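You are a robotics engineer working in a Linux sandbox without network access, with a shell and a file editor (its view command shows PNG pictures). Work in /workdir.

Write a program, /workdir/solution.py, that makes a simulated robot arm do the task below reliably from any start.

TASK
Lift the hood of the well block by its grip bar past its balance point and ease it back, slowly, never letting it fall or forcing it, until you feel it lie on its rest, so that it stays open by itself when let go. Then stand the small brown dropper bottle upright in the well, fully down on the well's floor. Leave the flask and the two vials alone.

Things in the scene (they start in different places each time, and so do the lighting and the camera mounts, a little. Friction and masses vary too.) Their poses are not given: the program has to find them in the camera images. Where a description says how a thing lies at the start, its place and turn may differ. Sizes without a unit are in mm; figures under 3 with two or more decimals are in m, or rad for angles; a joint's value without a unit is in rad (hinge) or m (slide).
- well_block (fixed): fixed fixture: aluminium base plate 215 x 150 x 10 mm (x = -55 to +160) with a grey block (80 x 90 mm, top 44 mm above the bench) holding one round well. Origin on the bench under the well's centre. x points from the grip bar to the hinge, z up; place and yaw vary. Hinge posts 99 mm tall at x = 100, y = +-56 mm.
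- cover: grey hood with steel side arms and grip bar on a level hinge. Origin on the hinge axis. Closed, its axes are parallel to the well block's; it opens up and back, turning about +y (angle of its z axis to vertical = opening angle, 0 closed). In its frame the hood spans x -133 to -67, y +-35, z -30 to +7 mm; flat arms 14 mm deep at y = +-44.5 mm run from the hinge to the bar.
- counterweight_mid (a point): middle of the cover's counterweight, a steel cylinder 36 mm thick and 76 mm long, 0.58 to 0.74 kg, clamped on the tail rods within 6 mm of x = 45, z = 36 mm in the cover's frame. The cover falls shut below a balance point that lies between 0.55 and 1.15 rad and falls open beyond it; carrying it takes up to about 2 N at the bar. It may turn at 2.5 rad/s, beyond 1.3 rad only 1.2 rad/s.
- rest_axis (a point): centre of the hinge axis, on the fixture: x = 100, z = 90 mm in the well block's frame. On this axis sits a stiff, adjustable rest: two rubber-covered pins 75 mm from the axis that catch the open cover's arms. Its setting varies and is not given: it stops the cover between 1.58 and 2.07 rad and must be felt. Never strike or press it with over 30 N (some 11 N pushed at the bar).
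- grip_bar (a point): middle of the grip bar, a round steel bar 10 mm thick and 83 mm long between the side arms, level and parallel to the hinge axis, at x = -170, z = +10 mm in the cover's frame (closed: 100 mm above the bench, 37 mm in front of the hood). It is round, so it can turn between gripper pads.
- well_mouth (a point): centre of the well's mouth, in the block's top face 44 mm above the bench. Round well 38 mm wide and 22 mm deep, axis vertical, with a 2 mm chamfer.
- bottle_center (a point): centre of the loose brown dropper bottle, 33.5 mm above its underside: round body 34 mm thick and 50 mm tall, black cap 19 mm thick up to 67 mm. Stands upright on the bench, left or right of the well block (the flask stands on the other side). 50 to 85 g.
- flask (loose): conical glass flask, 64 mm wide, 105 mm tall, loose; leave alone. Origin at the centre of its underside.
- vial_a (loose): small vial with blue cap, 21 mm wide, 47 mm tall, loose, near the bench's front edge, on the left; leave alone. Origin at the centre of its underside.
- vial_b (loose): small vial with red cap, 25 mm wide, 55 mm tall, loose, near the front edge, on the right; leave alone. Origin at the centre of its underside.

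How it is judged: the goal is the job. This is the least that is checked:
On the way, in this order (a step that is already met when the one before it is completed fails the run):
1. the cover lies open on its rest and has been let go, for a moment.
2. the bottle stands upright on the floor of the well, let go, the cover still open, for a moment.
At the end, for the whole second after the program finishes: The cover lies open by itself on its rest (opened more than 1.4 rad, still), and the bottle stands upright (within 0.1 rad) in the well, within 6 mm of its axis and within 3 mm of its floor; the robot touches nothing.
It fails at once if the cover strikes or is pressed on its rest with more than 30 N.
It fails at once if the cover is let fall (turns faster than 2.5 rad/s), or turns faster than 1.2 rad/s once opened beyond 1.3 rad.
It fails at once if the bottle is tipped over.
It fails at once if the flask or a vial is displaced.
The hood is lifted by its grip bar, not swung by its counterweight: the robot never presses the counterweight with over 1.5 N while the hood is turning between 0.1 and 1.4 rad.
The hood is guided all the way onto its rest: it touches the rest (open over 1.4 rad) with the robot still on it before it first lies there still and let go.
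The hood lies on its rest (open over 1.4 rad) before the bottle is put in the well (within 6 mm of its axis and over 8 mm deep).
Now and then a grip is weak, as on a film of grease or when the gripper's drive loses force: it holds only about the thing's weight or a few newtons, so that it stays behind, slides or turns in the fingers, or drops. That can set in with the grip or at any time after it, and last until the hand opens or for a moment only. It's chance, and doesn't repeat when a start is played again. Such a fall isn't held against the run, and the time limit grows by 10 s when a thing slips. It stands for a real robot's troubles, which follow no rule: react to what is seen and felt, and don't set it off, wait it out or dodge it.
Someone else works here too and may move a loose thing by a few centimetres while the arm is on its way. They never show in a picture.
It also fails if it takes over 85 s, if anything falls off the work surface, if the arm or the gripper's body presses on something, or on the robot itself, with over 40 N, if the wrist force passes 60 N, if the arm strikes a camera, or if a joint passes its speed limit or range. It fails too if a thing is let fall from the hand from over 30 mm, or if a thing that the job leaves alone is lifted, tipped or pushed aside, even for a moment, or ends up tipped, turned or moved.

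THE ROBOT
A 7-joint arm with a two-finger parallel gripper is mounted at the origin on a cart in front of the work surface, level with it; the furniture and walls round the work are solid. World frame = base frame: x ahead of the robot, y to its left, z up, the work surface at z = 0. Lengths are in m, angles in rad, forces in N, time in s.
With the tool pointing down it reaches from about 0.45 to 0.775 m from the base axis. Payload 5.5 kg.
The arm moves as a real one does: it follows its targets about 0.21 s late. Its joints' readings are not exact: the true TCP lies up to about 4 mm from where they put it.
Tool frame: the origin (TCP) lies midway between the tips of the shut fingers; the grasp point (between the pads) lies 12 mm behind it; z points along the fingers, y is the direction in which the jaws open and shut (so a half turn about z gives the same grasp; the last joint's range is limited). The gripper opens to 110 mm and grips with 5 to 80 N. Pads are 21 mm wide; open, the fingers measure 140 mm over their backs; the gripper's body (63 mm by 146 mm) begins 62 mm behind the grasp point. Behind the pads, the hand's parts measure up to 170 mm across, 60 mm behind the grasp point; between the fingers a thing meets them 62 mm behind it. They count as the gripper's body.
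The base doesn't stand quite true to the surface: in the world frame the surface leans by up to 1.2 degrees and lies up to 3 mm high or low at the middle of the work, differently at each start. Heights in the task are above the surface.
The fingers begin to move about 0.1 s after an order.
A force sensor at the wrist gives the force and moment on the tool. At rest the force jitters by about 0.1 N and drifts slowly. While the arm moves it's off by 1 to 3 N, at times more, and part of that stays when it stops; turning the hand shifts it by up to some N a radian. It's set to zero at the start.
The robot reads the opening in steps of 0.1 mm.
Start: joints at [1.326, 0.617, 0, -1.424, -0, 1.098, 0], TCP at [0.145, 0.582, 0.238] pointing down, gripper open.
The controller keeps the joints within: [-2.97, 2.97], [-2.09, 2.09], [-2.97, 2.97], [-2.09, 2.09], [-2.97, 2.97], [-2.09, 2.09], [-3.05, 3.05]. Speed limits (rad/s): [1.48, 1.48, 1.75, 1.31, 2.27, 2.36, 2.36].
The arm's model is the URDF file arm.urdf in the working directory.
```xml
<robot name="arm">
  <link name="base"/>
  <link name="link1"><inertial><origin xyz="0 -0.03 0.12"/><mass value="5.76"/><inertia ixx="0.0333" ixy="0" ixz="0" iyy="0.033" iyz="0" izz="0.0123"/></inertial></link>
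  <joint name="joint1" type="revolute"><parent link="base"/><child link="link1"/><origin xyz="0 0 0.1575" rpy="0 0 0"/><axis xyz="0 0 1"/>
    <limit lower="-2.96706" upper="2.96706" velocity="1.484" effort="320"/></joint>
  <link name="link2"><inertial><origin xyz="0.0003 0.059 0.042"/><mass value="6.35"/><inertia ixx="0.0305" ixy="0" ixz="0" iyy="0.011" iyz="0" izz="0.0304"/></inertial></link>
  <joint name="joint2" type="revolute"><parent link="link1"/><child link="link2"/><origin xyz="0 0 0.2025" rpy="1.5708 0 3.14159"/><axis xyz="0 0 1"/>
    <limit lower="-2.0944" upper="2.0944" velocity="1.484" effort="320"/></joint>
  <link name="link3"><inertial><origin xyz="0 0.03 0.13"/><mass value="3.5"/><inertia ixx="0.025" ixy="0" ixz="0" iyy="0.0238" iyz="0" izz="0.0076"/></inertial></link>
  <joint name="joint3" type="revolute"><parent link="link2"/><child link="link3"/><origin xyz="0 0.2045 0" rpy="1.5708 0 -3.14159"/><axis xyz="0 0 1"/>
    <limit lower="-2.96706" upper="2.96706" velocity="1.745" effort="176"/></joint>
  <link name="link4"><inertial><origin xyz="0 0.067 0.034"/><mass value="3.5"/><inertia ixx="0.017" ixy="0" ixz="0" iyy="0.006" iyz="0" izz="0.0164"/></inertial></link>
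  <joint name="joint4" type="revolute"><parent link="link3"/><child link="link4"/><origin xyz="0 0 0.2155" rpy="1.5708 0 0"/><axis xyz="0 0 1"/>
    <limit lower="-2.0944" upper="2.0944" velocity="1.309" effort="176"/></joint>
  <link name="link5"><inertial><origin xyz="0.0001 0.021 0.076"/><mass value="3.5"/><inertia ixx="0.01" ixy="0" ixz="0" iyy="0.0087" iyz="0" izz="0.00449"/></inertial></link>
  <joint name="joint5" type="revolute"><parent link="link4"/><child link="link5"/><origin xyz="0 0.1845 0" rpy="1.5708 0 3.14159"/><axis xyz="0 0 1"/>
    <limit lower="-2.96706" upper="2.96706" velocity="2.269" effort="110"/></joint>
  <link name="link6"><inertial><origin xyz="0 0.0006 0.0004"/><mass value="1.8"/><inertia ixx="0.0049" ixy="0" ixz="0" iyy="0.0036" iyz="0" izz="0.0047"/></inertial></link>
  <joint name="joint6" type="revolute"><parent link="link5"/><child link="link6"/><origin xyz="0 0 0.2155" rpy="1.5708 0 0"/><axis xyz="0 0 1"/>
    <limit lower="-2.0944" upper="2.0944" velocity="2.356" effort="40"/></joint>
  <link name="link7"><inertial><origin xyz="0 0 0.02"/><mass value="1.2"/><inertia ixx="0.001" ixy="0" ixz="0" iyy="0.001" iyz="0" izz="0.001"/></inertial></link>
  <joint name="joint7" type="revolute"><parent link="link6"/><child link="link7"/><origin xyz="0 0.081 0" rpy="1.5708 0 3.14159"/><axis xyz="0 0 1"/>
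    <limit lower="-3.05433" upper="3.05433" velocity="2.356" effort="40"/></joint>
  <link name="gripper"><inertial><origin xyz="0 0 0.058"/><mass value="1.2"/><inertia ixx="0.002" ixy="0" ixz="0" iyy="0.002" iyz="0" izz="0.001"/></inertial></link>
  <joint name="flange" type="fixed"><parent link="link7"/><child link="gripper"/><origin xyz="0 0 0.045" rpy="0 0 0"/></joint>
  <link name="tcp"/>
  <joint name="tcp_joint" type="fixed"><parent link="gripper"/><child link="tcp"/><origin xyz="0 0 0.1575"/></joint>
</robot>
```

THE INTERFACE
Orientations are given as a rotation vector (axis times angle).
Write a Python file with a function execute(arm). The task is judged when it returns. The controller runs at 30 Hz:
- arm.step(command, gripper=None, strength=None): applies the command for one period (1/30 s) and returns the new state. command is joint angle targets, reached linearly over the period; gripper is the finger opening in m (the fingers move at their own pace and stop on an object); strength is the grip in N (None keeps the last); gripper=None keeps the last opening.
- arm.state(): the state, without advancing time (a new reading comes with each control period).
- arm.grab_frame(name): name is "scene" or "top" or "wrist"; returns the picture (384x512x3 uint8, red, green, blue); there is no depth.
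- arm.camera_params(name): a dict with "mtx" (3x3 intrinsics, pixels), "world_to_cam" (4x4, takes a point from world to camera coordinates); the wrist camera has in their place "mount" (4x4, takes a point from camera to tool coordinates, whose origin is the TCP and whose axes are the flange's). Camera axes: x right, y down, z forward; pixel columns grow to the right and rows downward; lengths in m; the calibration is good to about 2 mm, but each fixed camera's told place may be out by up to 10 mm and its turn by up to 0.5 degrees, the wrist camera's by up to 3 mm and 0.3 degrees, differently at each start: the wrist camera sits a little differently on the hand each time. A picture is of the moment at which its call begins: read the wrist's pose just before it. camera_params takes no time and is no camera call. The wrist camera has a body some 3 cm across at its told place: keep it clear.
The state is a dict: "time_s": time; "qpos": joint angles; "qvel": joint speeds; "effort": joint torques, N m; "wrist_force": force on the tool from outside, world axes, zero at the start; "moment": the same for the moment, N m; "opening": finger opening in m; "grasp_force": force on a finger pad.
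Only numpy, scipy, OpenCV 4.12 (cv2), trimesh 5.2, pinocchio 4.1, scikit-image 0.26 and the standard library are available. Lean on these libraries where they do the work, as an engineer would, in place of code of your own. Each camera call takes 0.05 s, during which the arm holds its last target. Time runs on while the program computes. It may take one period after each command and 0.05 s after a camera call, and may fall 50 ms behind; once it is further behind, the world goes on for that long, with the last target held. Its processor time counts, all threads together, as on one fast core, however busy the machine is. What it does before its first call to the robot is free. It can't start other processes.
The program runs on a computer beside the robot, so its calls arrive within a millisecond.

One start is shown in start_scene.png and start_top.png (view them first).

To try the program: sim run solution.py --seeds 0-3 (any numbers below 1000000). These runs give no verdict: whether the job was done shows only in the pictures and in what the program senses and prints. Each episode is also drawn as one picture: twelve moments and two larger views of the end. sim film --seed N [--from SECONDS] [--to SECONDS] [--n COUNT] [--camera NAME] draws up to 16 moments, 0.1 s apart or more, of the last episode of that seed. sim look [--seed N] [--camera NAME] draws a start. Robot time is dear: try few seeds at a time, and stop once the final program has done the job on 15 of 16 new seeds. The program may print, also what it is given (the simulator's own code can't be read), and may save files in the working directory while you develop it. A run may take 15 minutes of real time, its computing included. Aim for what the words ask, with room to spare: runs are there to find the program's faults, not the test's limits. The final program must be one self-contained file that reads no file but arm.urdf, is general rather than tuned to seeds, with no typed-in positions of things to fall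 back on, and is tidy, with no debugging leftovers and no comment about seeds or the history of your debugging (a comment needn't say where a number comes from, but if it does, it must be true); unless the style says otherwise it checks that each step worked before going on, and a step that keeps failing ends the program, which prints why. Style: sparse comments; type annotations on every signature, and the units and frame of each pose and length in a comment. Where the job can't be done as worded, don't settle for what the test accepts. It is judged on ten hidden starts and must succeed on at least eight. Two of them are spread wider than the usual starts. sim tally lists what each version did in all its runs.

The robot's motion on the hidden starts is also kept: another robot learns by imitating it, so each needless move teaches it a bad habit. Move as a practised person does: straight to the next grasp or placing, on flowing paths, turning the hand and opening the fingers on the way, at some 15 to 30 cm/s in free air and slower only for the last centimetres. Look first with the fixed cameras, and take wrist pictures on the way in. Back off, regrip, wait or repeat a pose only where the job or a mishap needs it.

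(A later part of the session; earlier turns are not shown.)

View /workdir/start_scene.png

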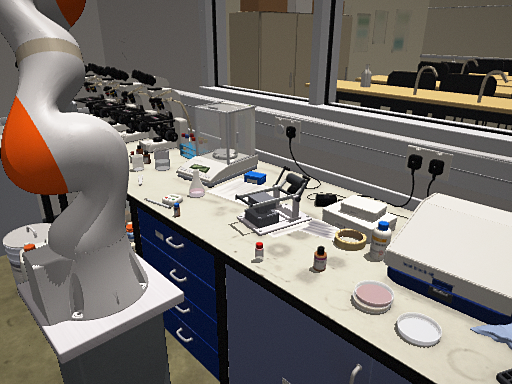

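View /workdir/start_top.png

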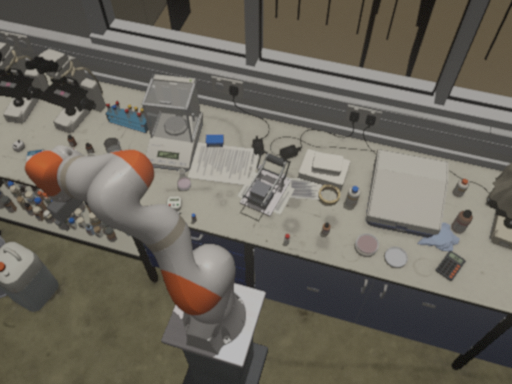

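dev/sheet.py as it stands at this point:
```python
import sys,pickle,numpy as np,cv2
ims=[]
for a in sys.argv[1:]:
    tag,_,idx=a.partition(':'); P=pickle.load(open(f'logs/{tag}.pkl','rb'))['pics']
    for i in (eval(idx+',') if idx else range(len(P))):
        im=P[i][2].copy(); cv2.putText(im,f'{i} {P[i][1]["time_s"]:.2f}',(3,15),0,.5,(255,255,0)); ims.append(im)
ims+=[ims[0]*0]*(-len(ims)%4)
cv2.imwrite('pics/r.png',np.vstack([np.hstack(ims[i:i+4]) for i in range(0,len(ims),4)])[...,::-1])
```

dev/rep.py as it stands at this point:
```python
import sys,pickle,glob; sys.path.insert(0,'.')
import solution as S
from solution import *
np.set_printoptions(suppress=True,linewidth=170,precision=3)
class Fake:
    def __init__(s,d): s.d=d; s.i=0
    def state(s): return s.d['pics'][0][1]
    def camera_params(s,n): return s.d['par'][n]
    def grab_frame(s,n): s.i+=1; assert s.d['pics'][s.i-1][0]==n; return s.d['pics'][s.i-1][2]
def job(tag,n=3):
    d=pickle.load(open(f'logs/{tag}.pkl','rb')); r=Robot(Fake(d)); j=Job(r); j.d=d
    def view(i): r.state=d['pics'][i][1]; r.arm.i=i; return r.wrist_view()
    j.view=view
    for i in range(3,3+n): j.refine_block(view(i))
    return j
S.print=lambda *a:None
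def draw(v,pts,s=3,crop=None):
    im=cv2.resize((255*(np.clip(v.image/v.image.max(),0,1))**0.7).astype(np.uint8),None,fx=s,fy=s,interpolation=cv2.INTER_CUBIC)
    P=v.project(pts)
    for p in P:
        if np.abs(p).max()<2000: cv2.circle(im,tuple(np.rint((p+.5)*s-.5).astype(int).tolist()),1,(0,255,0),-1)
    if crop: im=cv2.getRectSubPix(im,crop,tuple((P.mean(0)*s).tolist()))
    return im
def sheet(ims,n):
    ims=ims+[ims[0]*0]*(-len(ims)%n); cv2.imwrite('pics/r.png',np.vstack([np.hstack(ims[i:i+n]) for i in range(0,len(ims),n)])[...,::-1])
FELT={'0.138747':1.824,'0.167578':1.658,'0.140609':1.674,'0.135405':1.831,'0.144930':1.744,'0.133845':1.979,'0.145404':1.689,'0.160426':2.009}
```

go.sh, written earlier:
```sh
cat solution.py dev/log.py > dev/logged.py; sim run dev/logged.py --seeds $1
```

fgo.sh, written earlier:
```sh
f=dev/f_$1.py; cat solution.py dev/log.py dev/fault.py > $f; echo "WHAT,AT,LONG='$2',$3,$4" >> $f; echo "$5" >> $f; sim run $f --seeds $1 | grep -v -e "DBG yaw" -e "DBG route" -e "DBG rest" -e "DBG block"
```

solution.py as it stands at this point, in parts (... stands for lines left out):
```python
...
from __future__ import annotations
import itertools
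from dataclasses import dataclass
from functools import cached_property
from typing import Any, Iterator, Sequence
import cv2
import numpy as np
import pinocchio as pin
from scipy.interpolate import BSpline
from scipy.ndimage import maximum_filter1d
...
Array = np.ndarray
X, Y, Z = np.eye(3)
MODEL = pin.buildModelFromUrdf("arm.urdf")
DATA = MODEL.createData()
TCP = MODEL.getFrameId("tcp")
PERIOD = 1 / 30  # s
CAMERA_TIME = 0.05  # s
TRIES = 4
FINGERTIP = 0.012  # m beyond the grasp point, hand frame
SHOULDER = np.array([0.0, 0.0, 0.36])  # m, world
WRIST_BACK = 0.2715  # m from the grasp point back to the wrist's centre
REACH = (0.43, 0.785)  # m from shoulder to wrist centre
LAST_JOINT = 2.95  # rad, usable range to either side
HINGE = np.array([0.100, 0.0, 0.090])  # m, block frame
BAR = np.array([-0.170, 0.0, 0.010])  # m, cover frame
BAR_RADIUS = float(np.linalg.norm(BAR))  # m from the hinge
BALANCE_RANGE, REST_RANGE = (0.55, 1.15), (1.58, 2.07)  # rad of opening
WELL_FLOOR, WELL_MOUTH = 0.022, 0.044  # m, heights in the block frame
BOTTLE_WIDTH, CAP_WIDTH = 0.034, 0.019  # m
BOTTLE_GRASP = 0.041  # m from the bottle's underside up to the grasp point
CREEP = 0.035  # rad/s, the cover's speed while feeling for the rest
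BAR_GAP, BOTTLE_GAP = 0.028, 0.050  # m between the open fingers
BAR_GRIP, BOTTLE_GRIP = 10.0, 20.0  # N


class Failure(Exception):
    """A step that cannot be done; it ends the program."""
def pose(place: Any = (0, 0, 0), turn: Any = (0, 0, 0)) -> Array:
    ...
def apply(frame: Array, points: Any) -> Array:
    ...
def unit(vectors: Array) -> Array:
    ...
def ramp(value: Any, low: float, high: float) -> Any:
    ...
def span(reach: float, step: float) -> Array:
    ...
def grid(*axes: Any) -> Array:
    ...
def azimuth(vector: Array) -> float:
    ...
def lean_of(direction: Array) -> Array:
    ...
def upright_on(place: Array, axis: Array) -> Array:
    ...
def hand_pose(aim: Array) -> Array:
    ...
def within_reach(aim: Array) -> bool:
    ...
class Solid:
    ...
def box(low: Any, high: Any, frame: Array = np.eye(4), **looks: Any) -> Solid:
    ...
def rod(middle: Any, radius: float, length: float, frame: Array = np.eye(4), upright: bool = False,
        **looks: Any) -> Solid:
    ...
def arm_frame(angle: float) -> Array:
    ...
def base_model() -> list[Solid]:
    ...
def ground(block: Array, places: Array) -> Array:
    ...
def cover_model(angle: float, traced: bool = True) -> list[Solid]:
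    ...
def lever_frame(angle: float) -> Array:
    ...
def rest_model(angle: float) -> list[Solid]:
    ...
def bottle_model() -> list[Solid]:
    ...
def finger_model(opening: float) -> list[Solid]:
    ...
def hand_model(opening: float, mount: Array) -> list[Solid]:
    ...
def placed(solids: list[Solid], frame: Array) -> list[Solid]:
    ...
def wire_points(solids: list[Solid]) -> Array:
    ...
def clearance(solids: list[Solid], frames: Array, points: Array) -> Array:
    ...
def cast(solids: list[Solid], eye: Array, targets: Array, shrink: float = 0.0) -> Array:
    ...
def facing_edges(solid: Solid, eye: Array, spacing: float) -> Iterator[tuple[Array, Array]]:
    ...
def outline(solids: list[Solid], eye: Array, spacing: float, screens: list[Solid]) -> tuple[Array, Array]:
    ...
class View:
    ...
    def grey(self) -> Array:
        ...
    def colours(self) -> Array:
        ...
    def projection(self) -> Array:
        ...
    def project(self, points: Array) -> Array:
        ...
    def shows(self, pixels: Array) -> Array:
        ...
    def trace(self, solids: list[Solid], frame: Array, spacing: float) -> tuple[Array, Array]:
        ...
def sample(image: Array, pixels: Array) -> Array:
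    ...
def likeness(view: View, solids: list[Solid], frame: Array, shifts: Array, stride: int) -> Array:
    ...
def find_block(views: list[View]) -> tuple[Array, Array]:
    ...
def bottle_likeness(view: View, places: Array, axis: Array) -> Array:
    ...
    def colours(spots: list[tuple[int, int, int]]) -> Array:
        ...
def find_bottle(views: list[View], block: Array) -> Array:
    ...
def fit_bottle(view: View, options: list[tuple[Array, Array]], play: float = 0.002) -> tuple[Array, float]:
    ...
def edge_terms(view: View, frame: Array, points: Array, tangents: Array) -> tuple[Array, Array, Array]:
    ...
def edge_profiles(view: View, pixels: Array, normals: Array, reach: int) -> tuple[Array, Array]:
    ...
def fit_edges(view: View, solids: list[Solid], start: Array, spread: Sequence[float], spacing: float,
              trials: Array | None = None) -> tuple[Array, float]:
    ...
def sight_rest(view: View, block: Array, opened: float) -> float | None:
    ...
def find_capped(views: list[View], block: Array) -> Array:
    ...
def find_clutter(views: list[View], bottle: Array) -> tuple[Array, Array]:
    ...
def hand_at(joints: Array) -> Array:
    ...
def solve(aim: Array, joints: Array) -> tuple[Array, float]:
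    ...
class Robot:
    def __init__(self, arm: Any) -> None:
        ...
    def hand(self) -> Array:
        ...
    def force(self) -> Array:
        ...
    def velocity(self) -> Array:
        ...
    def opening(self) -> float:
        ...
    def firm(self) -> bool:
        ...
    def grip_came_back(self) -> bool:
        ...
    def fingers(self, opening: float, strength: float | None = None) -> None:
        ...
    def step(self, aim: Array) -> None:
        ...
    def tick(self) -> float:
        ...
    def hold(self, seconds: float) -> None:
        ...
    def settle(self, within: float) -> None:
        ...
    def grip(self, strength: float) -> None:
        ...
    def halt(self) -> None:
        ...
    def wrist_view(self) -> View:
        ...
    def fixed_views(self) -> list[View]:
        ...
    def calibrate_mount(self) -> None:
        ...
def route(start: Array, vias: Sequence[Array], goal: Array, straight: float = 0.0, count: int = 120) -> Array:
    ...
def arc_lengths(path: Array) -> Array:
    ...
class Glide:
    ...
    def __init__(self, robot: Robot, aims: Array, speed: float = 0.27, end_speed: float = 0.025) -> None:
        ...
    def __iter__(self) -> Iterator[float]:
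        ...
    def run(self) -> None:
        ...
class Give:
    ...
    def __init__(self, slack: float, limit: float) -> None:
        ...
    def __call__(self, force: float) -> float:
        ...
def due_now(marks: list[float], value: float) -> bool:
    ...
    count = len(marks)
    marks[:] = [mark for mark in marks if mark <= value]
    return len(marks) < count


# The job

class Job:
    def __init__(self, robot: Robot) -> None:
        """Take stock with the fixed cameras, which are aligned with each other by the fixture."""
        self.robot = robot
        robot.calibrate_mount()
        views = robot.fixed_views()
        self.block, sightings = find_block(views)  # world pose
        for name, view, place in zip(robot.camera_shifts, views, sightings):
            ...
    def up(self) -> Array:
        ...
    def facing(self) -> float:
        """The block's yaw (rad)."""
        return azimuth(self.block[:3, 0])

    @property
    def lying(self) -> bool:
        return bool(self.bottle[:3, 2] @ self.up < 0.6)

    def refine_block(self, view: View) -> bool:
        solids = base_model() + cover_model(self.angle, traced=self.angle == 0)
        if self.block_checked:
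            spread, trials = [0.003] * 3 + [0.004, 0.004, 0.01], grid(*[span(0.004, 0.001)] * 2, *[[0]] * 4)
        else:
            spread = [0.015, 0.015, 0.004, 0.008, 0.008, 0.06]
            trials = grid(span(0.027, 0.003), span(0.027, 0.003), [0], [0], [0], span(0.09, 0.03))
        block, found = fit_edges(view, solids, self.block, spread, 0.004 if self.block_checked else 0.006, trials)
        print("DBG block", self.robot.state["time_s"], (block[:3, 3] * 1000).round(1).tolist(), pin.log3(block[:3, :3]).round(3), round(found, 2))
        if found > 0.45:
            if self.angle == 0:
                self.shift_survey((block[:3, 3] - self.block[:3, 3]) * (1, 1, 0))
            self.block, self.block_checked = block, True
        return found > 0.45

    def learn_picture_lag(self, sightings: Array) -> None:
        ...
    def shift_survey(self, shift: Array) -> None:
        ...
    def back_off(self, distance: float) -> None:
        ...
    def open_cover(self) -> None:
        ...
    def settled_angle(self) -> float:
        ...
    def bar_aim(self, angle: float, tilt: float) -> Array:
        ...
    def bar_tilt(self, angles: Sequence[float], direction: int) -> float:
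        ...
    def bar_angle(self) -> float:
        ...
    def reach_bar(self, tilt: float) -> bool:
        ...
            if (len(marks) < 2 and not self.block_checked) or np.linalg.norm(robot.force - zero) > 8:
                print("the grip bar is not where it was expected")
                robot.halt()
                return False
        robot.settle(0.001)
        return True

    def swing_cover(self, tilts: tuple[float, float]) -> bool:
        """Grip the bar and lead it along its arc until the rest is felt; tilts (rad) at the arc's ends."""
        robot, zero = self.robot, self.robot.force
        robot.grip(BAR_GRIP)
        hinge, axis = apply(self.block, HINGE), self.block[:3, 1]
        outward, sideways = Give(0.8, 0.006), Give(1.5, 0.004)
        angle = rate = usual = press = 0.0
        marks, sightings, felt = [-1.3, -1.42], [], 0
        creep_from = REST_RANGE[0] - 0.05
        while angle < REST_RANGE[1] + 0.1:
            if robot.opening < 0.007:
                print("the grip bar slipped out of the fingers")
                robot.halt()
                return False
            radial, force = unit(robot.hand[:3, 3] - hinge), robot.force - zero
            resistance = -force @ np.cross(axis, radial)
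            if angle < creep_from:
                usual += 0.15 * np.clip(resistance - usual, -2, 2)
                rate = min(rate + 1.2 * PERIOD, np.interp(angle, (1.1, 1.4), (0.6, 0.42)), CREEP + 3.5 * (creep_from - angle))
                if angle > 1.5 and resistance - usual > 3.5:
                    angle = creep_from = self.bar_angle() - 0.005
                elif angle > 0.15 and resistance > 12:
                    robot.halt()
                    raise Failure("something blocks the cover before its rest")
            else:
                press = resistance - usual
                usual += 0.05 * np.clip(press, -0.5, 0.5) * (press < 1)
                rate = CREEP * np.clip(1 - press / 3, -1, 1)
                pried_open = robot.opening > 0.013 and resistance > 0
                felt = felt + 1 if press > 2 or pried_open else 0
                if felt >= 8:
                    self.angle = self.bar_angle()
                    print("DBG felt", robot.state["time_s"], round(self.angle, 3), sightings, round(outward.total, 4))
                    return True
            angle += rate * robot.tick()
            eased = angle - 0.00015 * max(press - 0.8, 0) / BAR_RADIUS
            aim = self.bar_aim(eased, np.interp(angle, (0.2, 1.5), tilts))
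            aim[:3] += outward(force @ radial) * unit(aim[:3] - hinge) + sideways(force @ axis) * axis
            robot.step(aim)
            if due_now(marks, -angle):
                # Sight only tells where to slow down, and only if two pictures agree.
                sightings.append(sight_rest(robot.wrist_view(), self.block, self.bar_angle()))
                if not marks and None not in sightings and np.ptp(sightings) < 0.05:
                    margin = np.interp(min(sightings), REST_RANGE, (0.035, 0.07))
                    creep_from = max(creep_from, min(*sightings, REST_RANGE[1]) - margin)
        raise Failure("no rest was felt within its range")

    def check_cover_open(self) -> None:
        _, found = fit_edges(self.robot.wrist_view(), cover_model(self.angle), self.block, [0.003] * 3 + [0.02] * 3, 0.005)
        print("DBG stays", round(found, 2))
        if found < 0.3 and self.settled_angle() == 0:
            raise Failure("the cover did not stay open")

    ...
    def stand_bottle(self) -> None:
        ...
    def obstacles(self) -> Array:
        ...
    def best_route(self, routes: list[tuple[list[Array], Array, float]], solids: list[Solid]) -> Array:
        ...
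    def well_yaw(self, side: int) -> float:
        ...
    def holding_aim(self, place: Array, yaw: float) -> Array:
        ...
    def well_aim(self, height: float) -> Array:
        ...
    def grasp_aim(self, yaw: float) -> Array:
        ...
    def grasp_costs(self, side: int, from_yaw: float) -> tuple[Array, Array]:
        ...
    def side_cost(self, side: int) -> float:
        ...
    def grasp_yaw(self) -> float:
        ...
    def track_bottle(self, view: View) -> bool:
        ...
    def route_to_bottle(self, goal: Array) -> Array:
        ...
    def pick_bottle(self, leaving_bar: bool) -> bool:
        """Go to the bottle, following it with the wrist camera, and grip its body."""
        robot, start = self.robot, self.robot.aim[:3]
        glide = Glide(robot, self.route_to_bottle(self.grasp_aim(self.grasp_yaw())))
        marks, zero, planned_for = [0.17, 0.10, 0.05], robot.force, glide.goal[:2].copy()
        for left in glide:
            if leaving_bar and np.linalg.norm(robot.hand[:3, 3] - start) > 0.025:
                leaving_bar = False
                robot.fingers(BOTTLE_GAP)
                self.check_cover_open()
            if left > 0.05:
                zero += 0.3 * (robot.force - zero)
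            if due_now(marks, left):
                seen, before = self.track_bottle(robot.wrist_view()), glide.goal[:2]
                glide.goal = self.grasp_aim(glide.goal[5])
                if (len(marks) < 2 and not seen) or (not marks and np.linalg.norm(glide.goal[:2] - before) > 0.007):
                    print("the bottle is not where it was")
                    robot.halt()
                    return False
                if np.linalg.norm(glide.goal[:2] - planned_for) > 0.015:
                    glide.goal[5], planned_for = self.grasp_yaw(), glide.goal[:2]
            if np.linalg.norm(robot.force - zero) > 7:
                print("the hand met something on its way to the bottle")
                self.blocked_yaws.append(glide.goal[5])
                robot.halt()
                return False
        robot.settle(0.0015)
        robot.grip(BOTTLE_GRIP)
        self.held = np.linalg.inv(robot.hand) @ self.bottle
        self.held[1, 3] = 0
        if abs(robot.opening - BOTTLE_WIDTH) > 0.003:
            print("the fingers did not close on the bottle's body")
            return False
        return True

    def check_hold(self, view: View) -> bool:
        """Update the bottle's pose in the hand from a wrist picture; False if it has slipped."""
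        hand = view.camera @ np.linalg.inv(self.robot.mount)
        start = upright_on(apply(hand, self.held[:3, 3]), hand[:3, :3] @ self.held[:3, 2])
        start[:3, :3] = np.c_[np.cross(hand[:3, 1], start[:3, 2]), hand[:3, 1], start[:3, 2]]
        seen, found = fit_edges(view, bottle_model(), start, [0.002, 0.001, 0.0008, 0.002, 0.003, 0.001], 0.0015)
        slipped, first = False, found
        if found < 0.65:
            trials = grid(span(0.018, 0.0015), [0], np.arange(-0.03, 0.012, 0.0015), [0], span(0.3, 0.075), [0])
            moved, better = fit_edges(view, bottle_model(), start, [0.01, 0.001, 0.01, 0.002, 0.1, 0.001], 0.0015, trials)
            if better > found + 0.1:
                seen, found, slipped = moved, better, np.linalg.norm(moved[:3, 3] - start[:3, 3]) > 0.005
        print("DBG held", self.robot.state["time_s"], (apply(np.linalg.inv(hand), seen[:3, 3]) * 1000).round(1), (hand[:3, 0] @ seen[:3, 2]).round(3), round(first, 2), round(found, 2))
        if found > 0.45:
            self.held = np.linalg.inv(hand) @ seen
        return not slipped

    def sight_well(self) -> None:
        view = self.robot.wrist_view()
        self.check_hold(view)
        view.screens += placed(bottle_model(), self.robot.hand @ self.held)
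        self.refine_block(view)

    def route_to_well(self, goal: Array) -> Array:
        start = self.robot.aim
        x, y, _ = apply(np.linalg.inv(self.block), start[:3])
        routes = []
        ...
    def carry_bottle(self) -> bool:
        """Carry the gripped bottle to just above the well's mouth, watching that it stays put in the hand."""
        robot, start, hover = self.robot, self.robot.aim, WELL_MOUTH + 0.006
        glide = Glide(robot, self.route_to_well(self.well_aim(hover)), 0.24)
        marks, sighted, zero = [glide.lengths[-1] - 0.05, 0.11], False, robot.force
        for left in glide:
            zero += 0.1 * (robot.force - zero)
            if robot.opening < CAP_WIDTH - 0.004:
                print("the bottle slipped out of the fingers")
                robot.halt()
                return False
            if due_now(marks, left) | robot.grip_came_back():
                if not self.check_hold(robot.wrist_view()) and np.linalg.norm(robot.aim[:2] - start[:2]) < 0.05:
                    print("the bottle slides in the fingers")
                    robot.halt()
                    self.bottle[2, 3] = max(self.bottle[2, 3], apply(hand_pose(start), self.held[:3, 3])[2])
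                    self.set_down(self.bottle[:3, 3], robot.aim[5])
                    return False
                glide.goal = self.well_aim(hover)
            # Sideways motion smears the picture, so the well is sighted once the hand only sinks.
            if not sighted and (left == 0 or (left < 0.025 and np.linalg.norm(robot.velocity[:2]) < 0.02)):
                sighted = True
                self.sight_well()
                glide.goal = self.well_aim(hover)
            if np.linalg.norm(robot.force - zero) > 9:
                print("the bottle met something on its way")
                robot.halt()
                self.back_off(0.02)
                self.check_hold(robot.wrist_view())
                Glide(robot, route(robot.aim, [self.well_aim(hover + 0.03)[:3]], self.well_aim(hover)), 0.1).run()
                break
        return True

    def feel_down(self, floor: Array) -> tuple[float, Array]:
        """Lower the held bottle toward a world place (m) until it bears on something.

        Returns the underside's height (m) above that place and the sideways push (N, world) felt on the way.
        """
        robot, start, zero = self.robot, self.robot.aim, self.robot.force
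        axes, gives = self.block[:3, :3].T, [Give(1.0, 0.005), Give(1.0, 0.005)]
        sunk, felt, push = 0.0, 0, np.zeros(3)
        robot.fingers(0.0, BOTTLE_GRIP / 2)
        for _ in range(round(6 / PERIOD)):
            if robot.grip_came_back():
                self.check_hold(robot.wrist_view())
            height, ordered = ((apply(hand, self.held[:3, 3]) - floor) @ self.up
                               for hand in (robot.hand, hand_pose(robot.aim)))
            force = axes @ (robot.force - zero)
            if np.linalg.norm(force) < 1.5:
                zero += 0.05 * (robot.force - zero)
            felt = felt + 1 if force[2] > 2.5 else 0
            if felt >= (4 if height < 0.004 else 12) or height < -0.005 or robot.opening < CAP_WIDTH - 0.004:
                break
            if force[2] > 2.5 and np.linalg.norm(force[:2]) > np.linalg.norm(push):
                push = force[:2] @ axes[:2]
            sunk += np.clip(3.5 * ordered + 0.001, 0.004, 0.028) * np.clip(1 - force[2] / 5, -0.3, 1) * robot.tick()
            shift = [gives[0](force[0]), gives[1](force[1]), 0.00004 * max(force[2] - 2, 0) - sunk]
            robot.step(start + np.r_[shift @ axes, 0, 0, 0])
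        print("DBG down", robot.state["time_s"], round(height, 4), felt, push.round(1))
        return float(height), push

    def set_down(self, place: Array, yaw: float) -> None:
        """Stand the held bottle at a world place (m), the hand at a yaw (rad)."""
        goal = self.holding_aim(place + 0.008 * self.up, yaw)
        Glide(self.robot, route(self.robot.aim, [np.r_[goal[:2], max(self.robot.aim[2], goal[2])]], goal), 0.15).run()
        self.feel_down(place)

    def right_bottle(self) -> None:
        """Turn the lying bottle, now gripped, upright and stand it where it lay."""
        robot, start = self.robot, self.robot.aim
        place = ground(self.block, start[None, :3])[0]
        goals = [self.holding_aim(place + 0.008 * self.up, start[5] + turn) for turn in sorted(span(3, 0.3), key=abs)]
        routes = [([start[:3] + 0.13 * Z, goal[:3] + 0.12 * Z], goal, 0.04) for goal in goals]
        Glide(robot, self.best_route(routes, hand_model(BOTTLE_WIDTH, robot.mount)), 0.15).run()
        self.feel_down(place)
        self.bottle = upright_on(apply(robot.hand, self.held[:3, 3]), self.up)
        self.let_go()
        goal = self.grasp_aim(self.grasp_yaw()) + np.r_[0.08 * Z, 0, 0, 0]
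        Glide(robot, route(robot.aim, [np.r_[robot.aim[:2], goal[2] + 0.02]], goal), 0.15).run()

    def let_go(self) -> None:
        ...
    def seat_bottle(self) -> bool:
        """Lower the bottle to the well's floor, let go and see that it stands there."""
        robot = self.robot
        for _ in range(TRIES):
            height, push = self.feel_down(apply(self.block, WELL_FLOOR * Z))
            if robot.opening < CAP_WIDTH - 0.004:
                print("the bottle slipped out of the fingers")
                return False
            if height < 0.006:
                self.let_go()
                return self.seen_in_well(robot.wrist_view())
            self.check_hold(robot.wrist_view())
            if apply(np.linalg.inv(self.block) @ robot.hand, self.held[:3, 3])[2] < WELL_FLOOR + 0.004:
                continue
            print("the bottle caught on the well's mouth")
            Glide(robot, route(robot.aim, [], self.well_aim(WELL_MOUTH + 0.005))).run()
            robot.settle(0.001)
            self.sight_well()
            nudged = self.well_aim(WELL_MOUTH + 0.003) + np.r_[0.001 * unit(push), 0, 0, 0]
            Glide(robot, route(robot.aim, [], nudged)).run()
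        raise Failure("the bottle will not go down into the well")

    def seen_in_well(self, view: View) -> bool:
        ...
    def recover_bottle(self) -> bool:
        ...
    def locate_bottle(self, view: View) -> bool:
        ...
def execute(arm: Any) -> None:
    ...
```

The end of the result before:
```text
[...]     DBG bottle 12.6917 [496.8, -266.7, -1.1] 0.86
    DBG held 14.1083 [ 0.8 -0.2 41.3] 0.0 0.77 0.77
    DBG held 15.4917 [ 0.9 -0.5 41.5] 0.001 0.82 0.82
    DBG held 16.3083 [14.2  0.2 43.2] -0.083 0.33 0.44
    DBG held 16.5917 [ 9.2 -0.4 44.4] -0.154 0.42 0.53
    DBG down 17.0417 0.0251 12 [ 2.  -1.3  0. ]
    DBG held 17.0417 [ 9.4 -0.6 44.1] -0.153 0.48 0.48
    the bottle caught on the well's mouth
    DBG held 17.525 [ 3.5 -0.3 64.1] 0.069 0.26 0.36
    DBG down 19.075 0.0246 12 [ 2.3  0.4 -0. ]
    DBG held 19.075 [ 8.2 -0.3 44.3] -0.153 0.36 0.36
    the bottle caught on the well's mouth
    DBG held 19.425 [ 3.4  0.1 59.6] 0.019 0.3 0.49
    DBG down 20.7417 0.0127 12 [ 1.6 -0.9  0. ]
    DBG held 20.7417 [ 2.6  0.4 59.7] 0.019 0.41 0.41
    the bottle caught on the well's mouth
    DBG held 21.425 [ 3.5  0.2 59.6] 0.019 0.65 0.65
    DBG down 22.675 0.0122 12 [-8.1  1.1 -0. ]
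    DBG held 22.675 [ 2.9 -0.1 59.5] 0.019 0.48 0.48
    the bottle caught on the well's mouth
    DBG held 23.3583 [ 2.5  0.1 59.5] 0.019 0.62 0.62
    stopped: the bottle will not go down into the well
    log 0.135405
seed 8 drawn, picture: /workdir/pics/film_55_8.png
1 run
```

```bash
cd /workdir; python dev/plot.py 0.173874 3.5 7; python dev/sheet.py 0.135405:13,14,15,16,17,18,19,21; sim film --seed 23 --camera wrist --from 5.2 --to 6.5 --n 12
```

View /workdir/pics/p.png

View /workdir/pics/r.png

```text
picture: /workdir/pics/part_1_23.png
```

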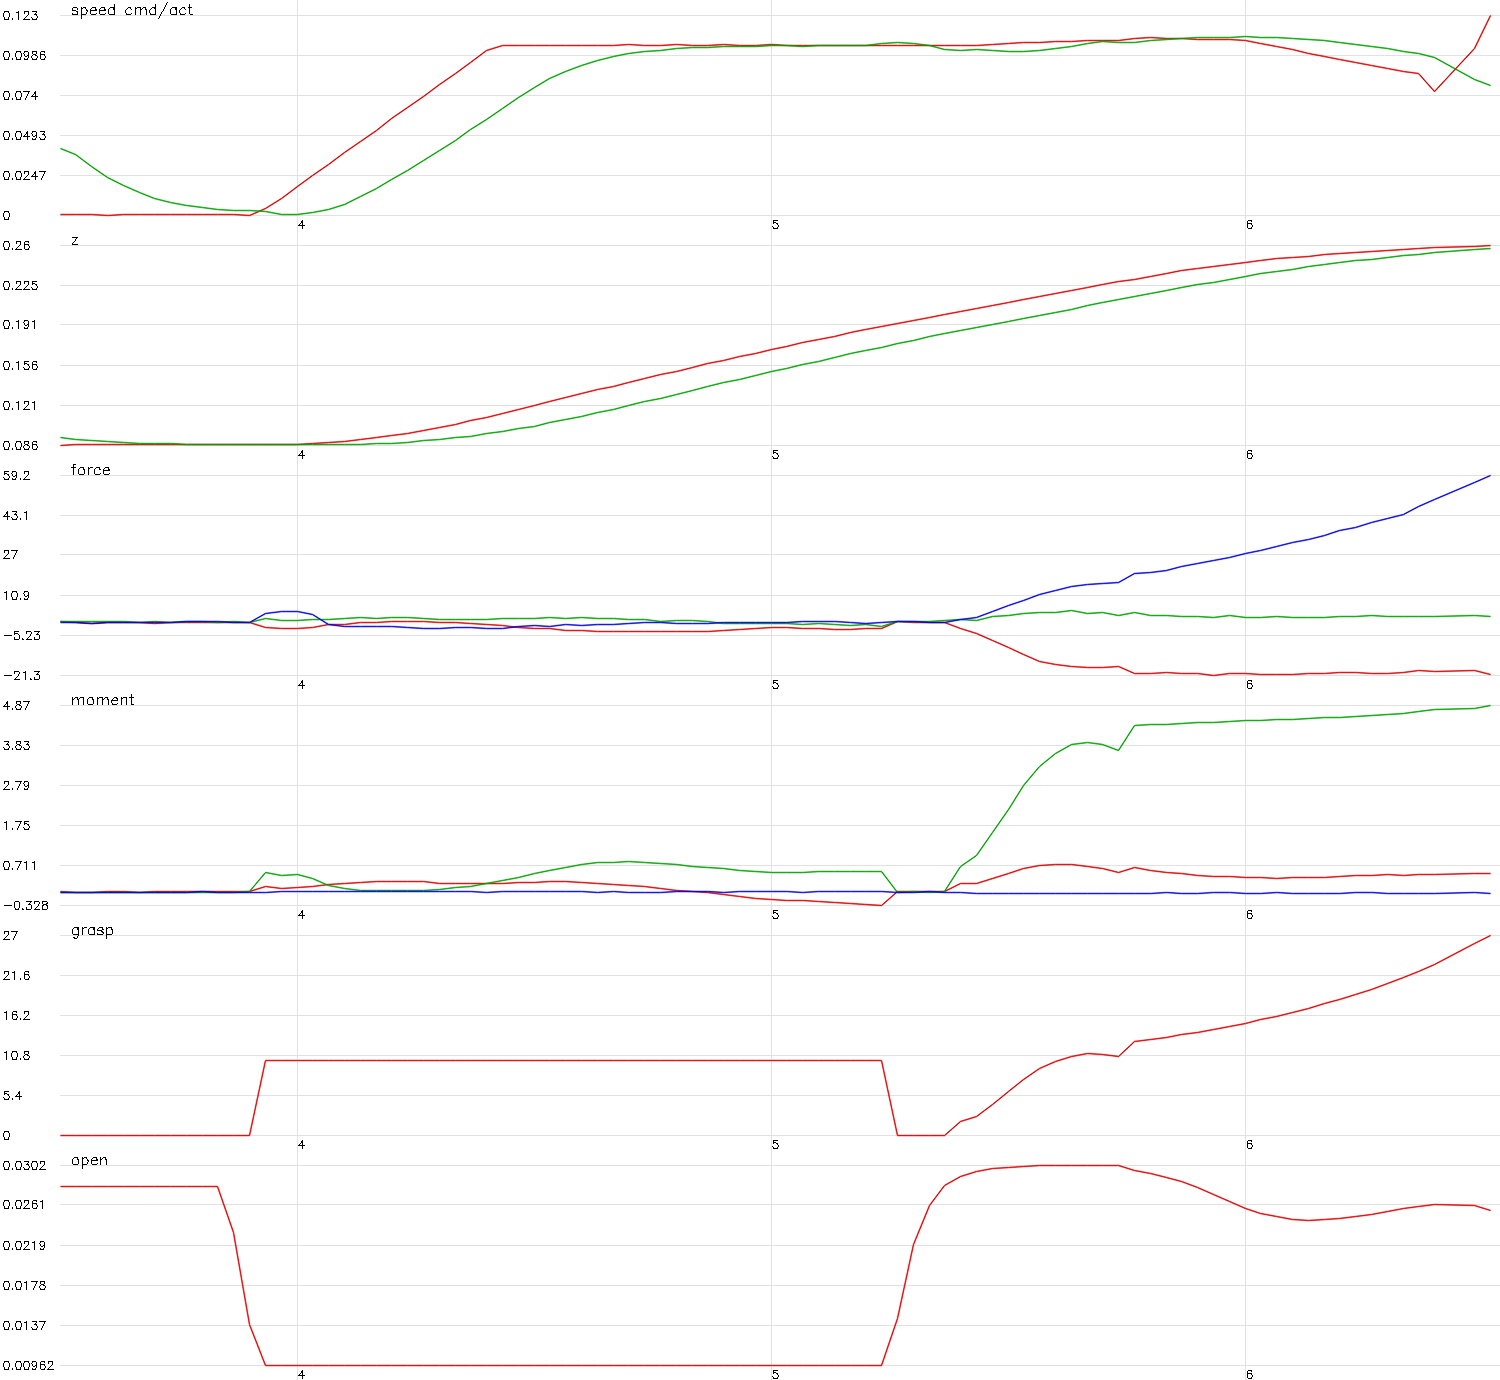

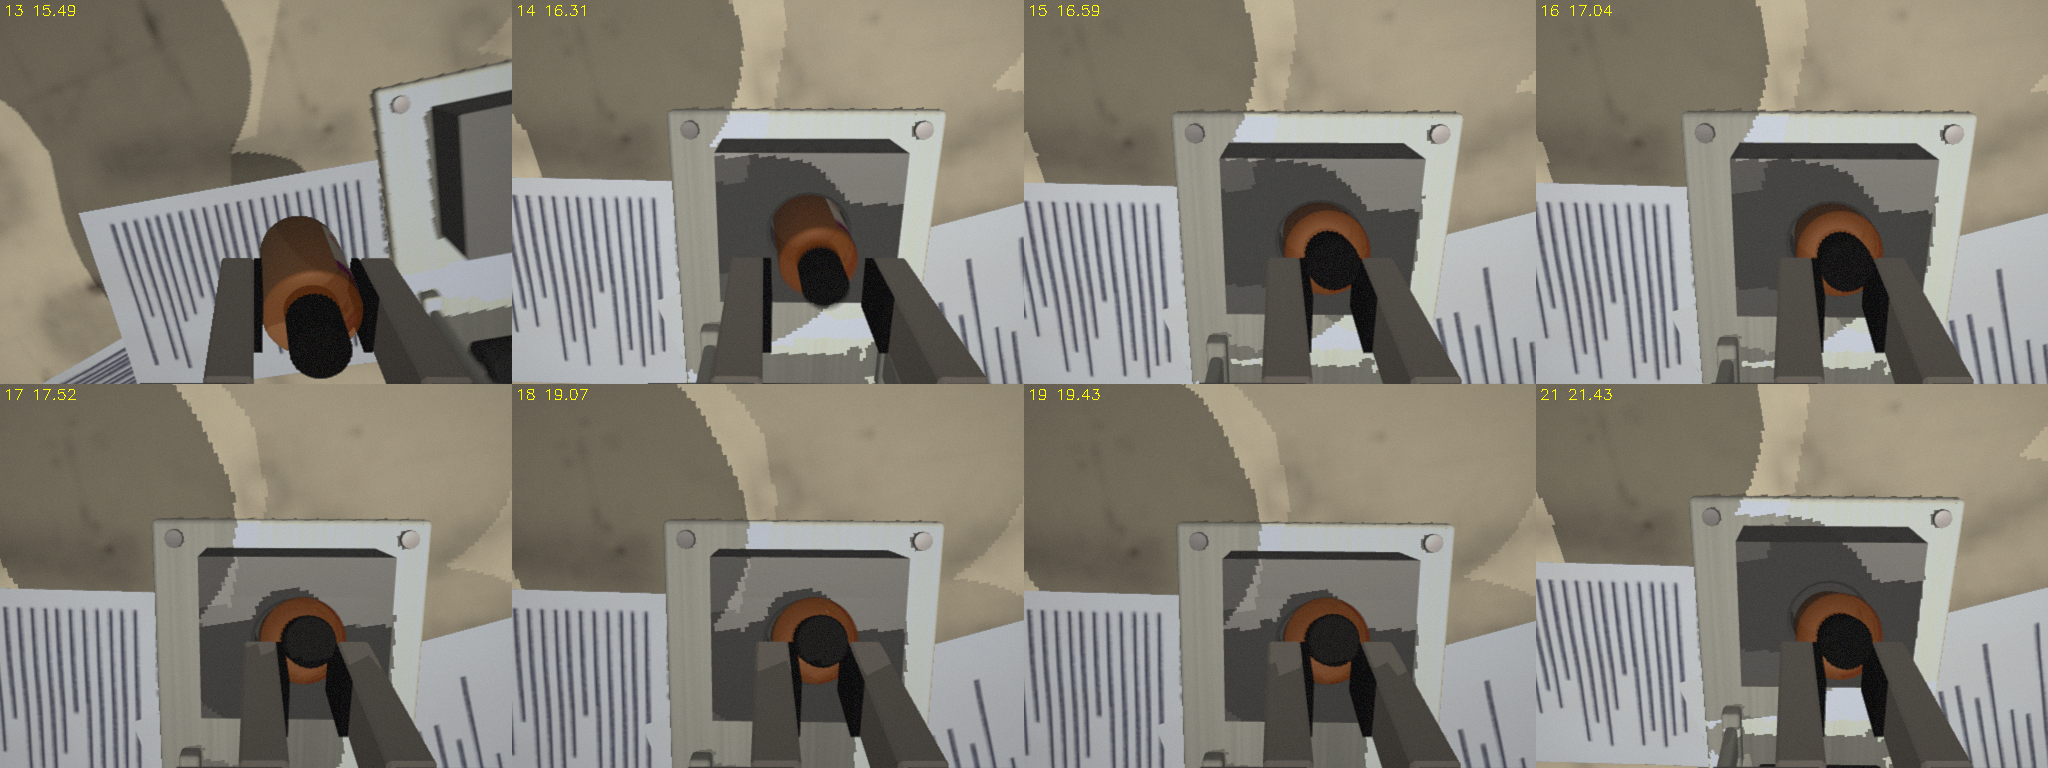

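```bash
cd /workdir; python - <<'E'
s=open('solution.py').read()
def R(a,b):
    global s
    assert s.count(a)==1,a; s=s.replace(a,b)
def B(a,b,new):
    global s
    i=s.index(a); j=s.index(b,i); s=s[:i]+new+s[j:]
B("    def swing_cover","    def check_cover_open",'''    def swing_cover(self, tilts: tuple[float, float]) -> bool:
        """Grip the bar and lead it along its arc until the rest is felt; tilts (rad) at the arc's ends."""
        robot = self.robot
        swing = Swing(self, tilts)
        robot.grip(BAR_GRIP)
        rate = usual = press = 0.0
        marks, sightings, felt = [-1.3, -1.42], [], 0
        creep_from = REST_RANGE[0] - 0.05
        while swing.angle < REST_RANGE[1] + 0.1:
            if swing.lost:
                print("the grip bar slipped out of the fingers")
                robot.halt()
                return False
            if swing.askew and swing.angle < BALANCE_RANGE[1]:
                print("the grip bar has slid to the fingertips")
                swing.shut()
                return False
            resistance = swing.resistance
            if swing.angle < creep_from:
                usual += 0.15 * np.clip(resistance - usual, -2, 2)
                rate = min(rate + 1.2 * PERIOD, np.interp(swing.angle, (1.1, 1.4), (0.6, 0.42)),
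                           np.interp(abs(swing.strain), (8, 20), (0.6, 0.05)), CREEP + 3.5 * (creep_from - swing.angle))
                if swing.angle > 1.5 and resistance - usual > 3.5:
                    swing.angle = creep_from = self.bar_angle() - 0.005
                elif swing.angle > 0.15 and resistance > 12:
                    robot.halt()
                    raise Failure("something blocks the cover before its rest")
            else:
                press = resistance - usual
                usual += 0.05 * np.clip(press, -0.5, 0.5) * (press < 1)
                rate = CREEP * np.clip(1 - press / 3, -1, 1)
                pried_open = robot.opening > 0.013 and resistance > 0
                felt = felt + 1 if press > 2 or pried_open else 0
                if felt >= 8:
                    self.angle = self.bar_angle()
                    print("DBG felt", robot.state["time_s"], round(self.angle, 3), np.round([x or 0 for x in sightings], 3), round(swing.outward.total, 4))
                    return True
            swing.advance(rate, eased=0.00015 * max(press - 0.8, 0))
            if due_now(marks, -swing.angle):
                # Sight only tells where to slow down, and only if two pictures agree.
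                sightings.append(sight_rest(robot.wrist_view(), self.block, self.bar_angle()))
                if not marks and None not in sightings and np.ptp(sightings) < 0.05:
                    margin = np.interp(min(sightings), REST_RANGE, (0.035, 0.07))
                    creep_from = max(creep_from, min(*sightings, REST_RANGE[1]) - margin)
        raise Failure("no rest was felt within its range")

''')
R('''class Job:
''','''class Swing:
    """Leads the gripped bar along its arc, yielding to forces across the arc."""

    def __init__(self, job: Job, tilts: tuple[float, float]) -> None:
        self.job, self.robot, self.tilts = job, job.robot, tilts  # tilts in rad, at the arc's two ends
        self.hinge, self.axis = apply(job.block, HINGE), job.block[:3, 1]  # m, world; direction
        self.zero = job.robot.force
        self.outward, self.sideways = Give(0.8, 0.025), Give(1.5, 0.004)
        self.angle = 0.0  # rad, as ordered

    @property
    def radial(self) -> Array:
        return unit(self.robot.hand[:3, 3] - self.hinge)

    @property
    def strain(self) -> float:
        """Force (N) on the hand away from the hinge."""
        return float((self.robot.force - self.zero) @ self.radial)

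    @property
    def resistance(self) -> float:
        """Force (N) on the hand against opening."""
        return float((self.zero - self.robot.force) @ np.cross(self.axis, self.radial))

    @property
    def lost(self) -> bool:
        return self.robot.opening < 0.005

    @property
    def askew(self) -> bool:
        return bool(self.outward.total > 0.006)

    def advance(self, rate: float, eased: float = 0.0) -> None:
        """Go on for one period at a rate (rad/s), holding back along the arc by eased (m)."""
        self.angle += rate * self.robot.tick()
        aim = self.job.bar_aim(self.angle - eased / BAR_RADIUS, np.interp(self.angle, (0.2, 1.5), self.tilts))
        aim[:3] += self.outward(self.strain) * unit(aim[:3] - self.hinge)
        aim[:3] += self.sideways((self.robot.force - self.zero) @ self.axis) * self.axis
        self.robot.step(aim)

    def shut(self) -> None:
        """Ease the cover back down until it is felt to lie shut."""
        rate = 0.0
        while self.angle > 0 and not self.lost and not (self.angle < 0.2 and self.resistance < -2):
            rate = min(rate + 1.2 * PERIOD, np.clip(3 * (self.angle - 0.12), 0.06, 0.4))
            self.advance(-rate)
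        self.robot.halt()


class Job:
''')
R('''    def refine_block''','''    @property
    def by_body(self) -> bool:
        """Whether the fingers stand at the width of the bottle's body."""
        return abs(self.robot.opening - BOTTLE_WIDTH) < 0.003

    @property
    def dropped(self) -> bool:
        return self.robot.opening < CAP_WIDTH - 0.004

    def refine_block''')
R("        if abs(robot.opening - BOTTLE_WIDTH) > 0.003:\n","        if not self.by_body:\n")
R("or robot.opening < CAP_WIDTH - 0.004:","or self.dropped:")
B("    def check_hold","    def sight_well",'''    def check_hold(self, view: View) -> bool:
        """Update the bottle's pose in the hand from a wrist picture; False if it has slipped."""
        if not self.by_body:
            self.held = pose(CAP_HOLD * Z, X * np.pi)
            return False
        hand = view.camera @ np.linalg.inv(self.robot.mount)
        axis = hand[:3, :3] @ self.held[:3, 2]
        start = pose(apply(hand, self.held[:3, 3]))
        start[:3, :3] = np.c_[unit(np.cross(hand[:3, 1], axis)), hand[:3, 1], unit(axis - axis @ hand[:3, 1] * hand[:3, 1])]
        seen, found = fit_edges(view, bottle_model(), start, [0.002, 0.001, 0.0008, 0.002, 0.003, 0.001], 0.0015)
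        if found < 0.65:
            trials = grid(span(0.018, 0.0015), [0], np.arange(-0.024, 0.012, 0.0015), [0], span(0.3, 0.075), [0])
            moved, better = fit_edges(view, bottle_model(), start, [0.01, 0.001, 0.01, 0.002, 0.1, 0.001], 0.0015, trials)
            if better > found + 0.1:
                seen, found = moved, better
        print("DBG held", self.robot.state["time_s"], (apply(np.linalg.inv(hand), seen[:3, 3]) * 1000).round(1), (hand[:3, 0] @ seen[:3, 2]).round(3), round(found, 2))
        if found < 0.55:
            return True
        self.held = np.linalg.inv(hand) @ seen
        return bool(np.linalg.norm(seen[:3, 3] - start[:3, 3]) < 0.005)

''')
R("CREEP = 0.035","CAP_HOLD = 0.070  # m, about the same once the bottle has slid down to its cap\nCREEP = 0.035")
B("            if robot.opening < CAP_WIDTH - 0.004:\n                print(\"the bottle slipped","            # Sideways motion",'''            if self.dropped:
                print("the bottle slipped out of the fingers")
                robot.halt()
                return False
            if due_now(marks, left) | robot.grip_came_back():
                steady = self.check_hold(robot.wrist_view())
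                if not self.by_body and np.linalg.norm(robot.hand[:2, 3] - self.block[:2, 3]) < 0.01:
                    return True
                if not steady and (not self.by_body or np.linalg.norm(robot.aim[:2] - start[:2]) < 0.05):
                    print("the bottle slides in the fingers")
                    self.put_back(start)
                    return False
                glide.goal = self.well_aim(hover)
''')
B("    def set_down","    def right_bottle",'''    def put_back(self, gripped_at: Array) -> None:
        """Stand the slipping bottle where it was taken at an aim."""
        robot, place = self.robot, self.bottle[:3, 3].copy()
        place[2] = max(place[2], apply(hand_pose(gripped_at), self.held[:3, 3])[2])
        robot.halt()
        goal = self.holding_aim(place + 0.012 * self.up, gripped_at[5])
        level = max(robot.aim[2], goal[2]) + min(np.linalg.norm(robot.aim[:2] - goal[:2]), 0.05)
        Glide(robot, route(robot.aim, [np.r_[robot.aim[:2], level], np.r_[goal[:2], level]], goal, 0.03), 0.2).run()
        self.feel_down(place)

''')
R('''            if robot.opening < CAP_WIDTH - 0.004:
                print("the bottle slipped out of the fingers")
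                return False
''','''            if not self.by_body:
                print("the bottle slipped over the well")
                return False
''')
R("height < -0.005 or self.dropped","height < (-0.005 if self.by_body else -0.012) or self.dropped")
open('solution.py','w').write(s)
E
grep -n "CAP_WIDTH" solution.py
sh dev/fgo.sh 23 bar 1.2 0.5 > o2 & sh dev/fgo.sh 25 bottle 0.32 0.1 > o1 &
sh dev/fgo.sh 24 bar 99 0 "
_w=Job.well_aim; _c=[0]; _fd=Job.feel_down; _sb=Job.seat_bottle
def _w2(s,h): return _w(s,h)+(np.array([.001,.003,0,0,0,0]) if not _c[0] else 0)
def _sb2(s):
    if _c[0]: return _sb(s)
    _c[0]=1; s.feel_down(apply(s.block,WELL_FLOOR*Z)); s.let_go(); return s.seen_in_well(s.robot.wrist_view())
Job.well_aim=_w2; Job.seat_bottle=_sb2" > o3 & sh dev/fgo.sh 8 bottle 2.35 0.3 > o4; wait; cat o1 o2 o3 o4; rm o?
```

```text
41:BOTTLE_WIDTH, CAP_WIDTH = 0.034, 0.019  # m
809:        return self.robot.opening < CAP_WIDTH - 0.004
seed 25: ran (1.68 s, 0.23 s of it while the program computed)
  peaks (forces smoothed over 0.04 s; joint_speed as a share of its limit): {'wrist_N': 0.02, 'joint_speed': 0.0}
  printed:
    DBG survey [0.528 0.329 0.   ] 179 1
    stopped: the grip bar is out of reach
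    log 0.151460
1 run
seed 23: ran (24.97 s, 0.15 s of it while the program computed)
  peaks (forces smoothed over 0.04 s; joint_speed as a share of its limit): {'wrist_N': 29.45, 'joint_speed': 0.63}; upsets: ['bottle was moved 27 mm at 2.0 s']
  printed:
    DBG survey [0.542 0.252 0.   ] 493 1
    DBG lag 0.0
    the grip bar has slid to the fingertips
    DBG seen angle [1.15 0.96 0.95 0.82 0.76 0.73 0.72 0.72 0.69]
    DBG lag 0.0
    DBG felt 15.6333 1.892 [1.875 1.875] 0.0005
    DBG stays 0.61
    DBG bottle 16.95 [561.9, 267.4, 1.1] 0.95
    DBG bottle 17.3 [561.7, 267.5, 0.6] 0.92
    DBG bottle 17.65 [561.5, 267.2, 0.3] 0.9
    DBG held 19.1 [ 0.8 -0.2 41.9] -0.001 0.86
    DBG held 19.7167 [ 0.9 -0.3 42.2] -0.001 0.87
    DBG held 20.5667 [ 0.8 -0.3 42.1] 0.0 0.82
    DBG down 22.85 -0.0012 4 [-2.9 -2.1  0. ]
    DBG final [-0.9  0.1 20.7] 0.88 0.86
    done: the cover lies on its rest and the bottle stands in the well
    log 0.173874
seed 23 drawn, picture: /workdir/pics/film_59_23.png
1 run
seed 24: ran (21.28 s, 0.23 s of it while the program computed)
  peaks (forces smoothed over 0.04 s; joint_speed as a share of its limit): {'wrist_N': 17.44, 'joint_speed': 0.57}; upsets: ['bottle was moved 35 mm at 12.8 s']
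  printed:
    DBG survey [0.514 0.434 0.   ] 415 1
    DBG lag 0.0
    DBG felt 10.8 1.792 [1.78 1.79] 0.0018
    DBG stays 0.49
    DBG bottle 13.0167 [499.8, 418.6, 5.6] 0.89
    DBG bottle 13.3333 [499.6, 418.6, 7.8] 0.85
    DBG bottle 13.6167 [499.6, 418.6, 8.3] 0.9
    DBG held 15.0333 [ 1.2 -0.2 42.7] -0.0 0.72
    DBG held 16.7167 [ 1.5 -0.4 43.4] 0.001 0.75
    DBG held 17.5 [ 1.5 -0.5 43.4] 0.002 0.77
    DBG held 18.25 [ 2.1 -0.4 42.6] 0.003 0.8
    DBG down 19.1667 0.018 12 [-1.3 -6.  -0.1]
    DBG final [ 0.  -1.3 22.6] 0.86 0.86
    done: the cover lies on its rest and the bottle stands in the well
    log 0.122249
seed 24 drawn, picture: /workdir/pics/film_58_24.png
1 run
seed 8: ran (18.56 s, 0.14 s of it while the program computed)
  peaks (forces smoothed over 0.04 s; joint_speed as a share of its limit): {'wrist_N': 15.84, 'joint_speed': 0.57}; upsets: ['bottle was moved 16 mm at 12.1 s']
  printed:
    DBG survey [ 0.486 -0.28   0.   ] 330 1
    DBG lag 0.0002
    DBG felt 9.875 1.835 [1.835 1.835] 0.001
    DBG stays 0.54
    DBG bottle 11.8583 [488.6, -278.3, 3.3] 0.87
    DBG bottle 12.1083 [497.1, -266.2, 0.9] 0.95
    DBG bottle 12.4583 [496.8, -266.7, -1.0] 0.85
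    DBG held 13.875 [ 0.7 -0.3 41.2] 0.001 0.79
    DBG held 15.2583 [ 0.8 -0.6 41.5] 0.001 0.81
    DBG held 16.075 [23.9  0.  53. ] 0.025 0.44
    DBG down 16.5083 0.0 4 [ 0.5 -3.6  0. ]
    the bottle slipped over the well
    DBG final [ 1.5 -0.9 21. ] 0.8 0.78
    done: the cover lies on its rest and the bottle stands in the well
    log 0.135405
seed 8 drawn, picture: /workdir/pics/film_57_8.png
1 run
```

```bash
cd /workdir; cat > dev/t10.py <<'E'
from rep import *
j=job('0.151460',0); print(j.block,j.facing); j.robot.arm.i=1; V=j.robot.fixed_views()
m=base_model()+cover_model(0)
sheet([draw(v,apply(j.block,v.trace(m,j.block,.01)[0]),2) for v in V],2)
E
python dev/t10.py
```

View /workdir/pics/r.png

```text
[[ 0.939 -0.343  0.     0.764]
 [ 0.343  0.939  0.     0.253]
 [ 0.     0.     1.     0.   ]
 [ 0.     0.     0.     1.   ]] 0.35000000000000003
```

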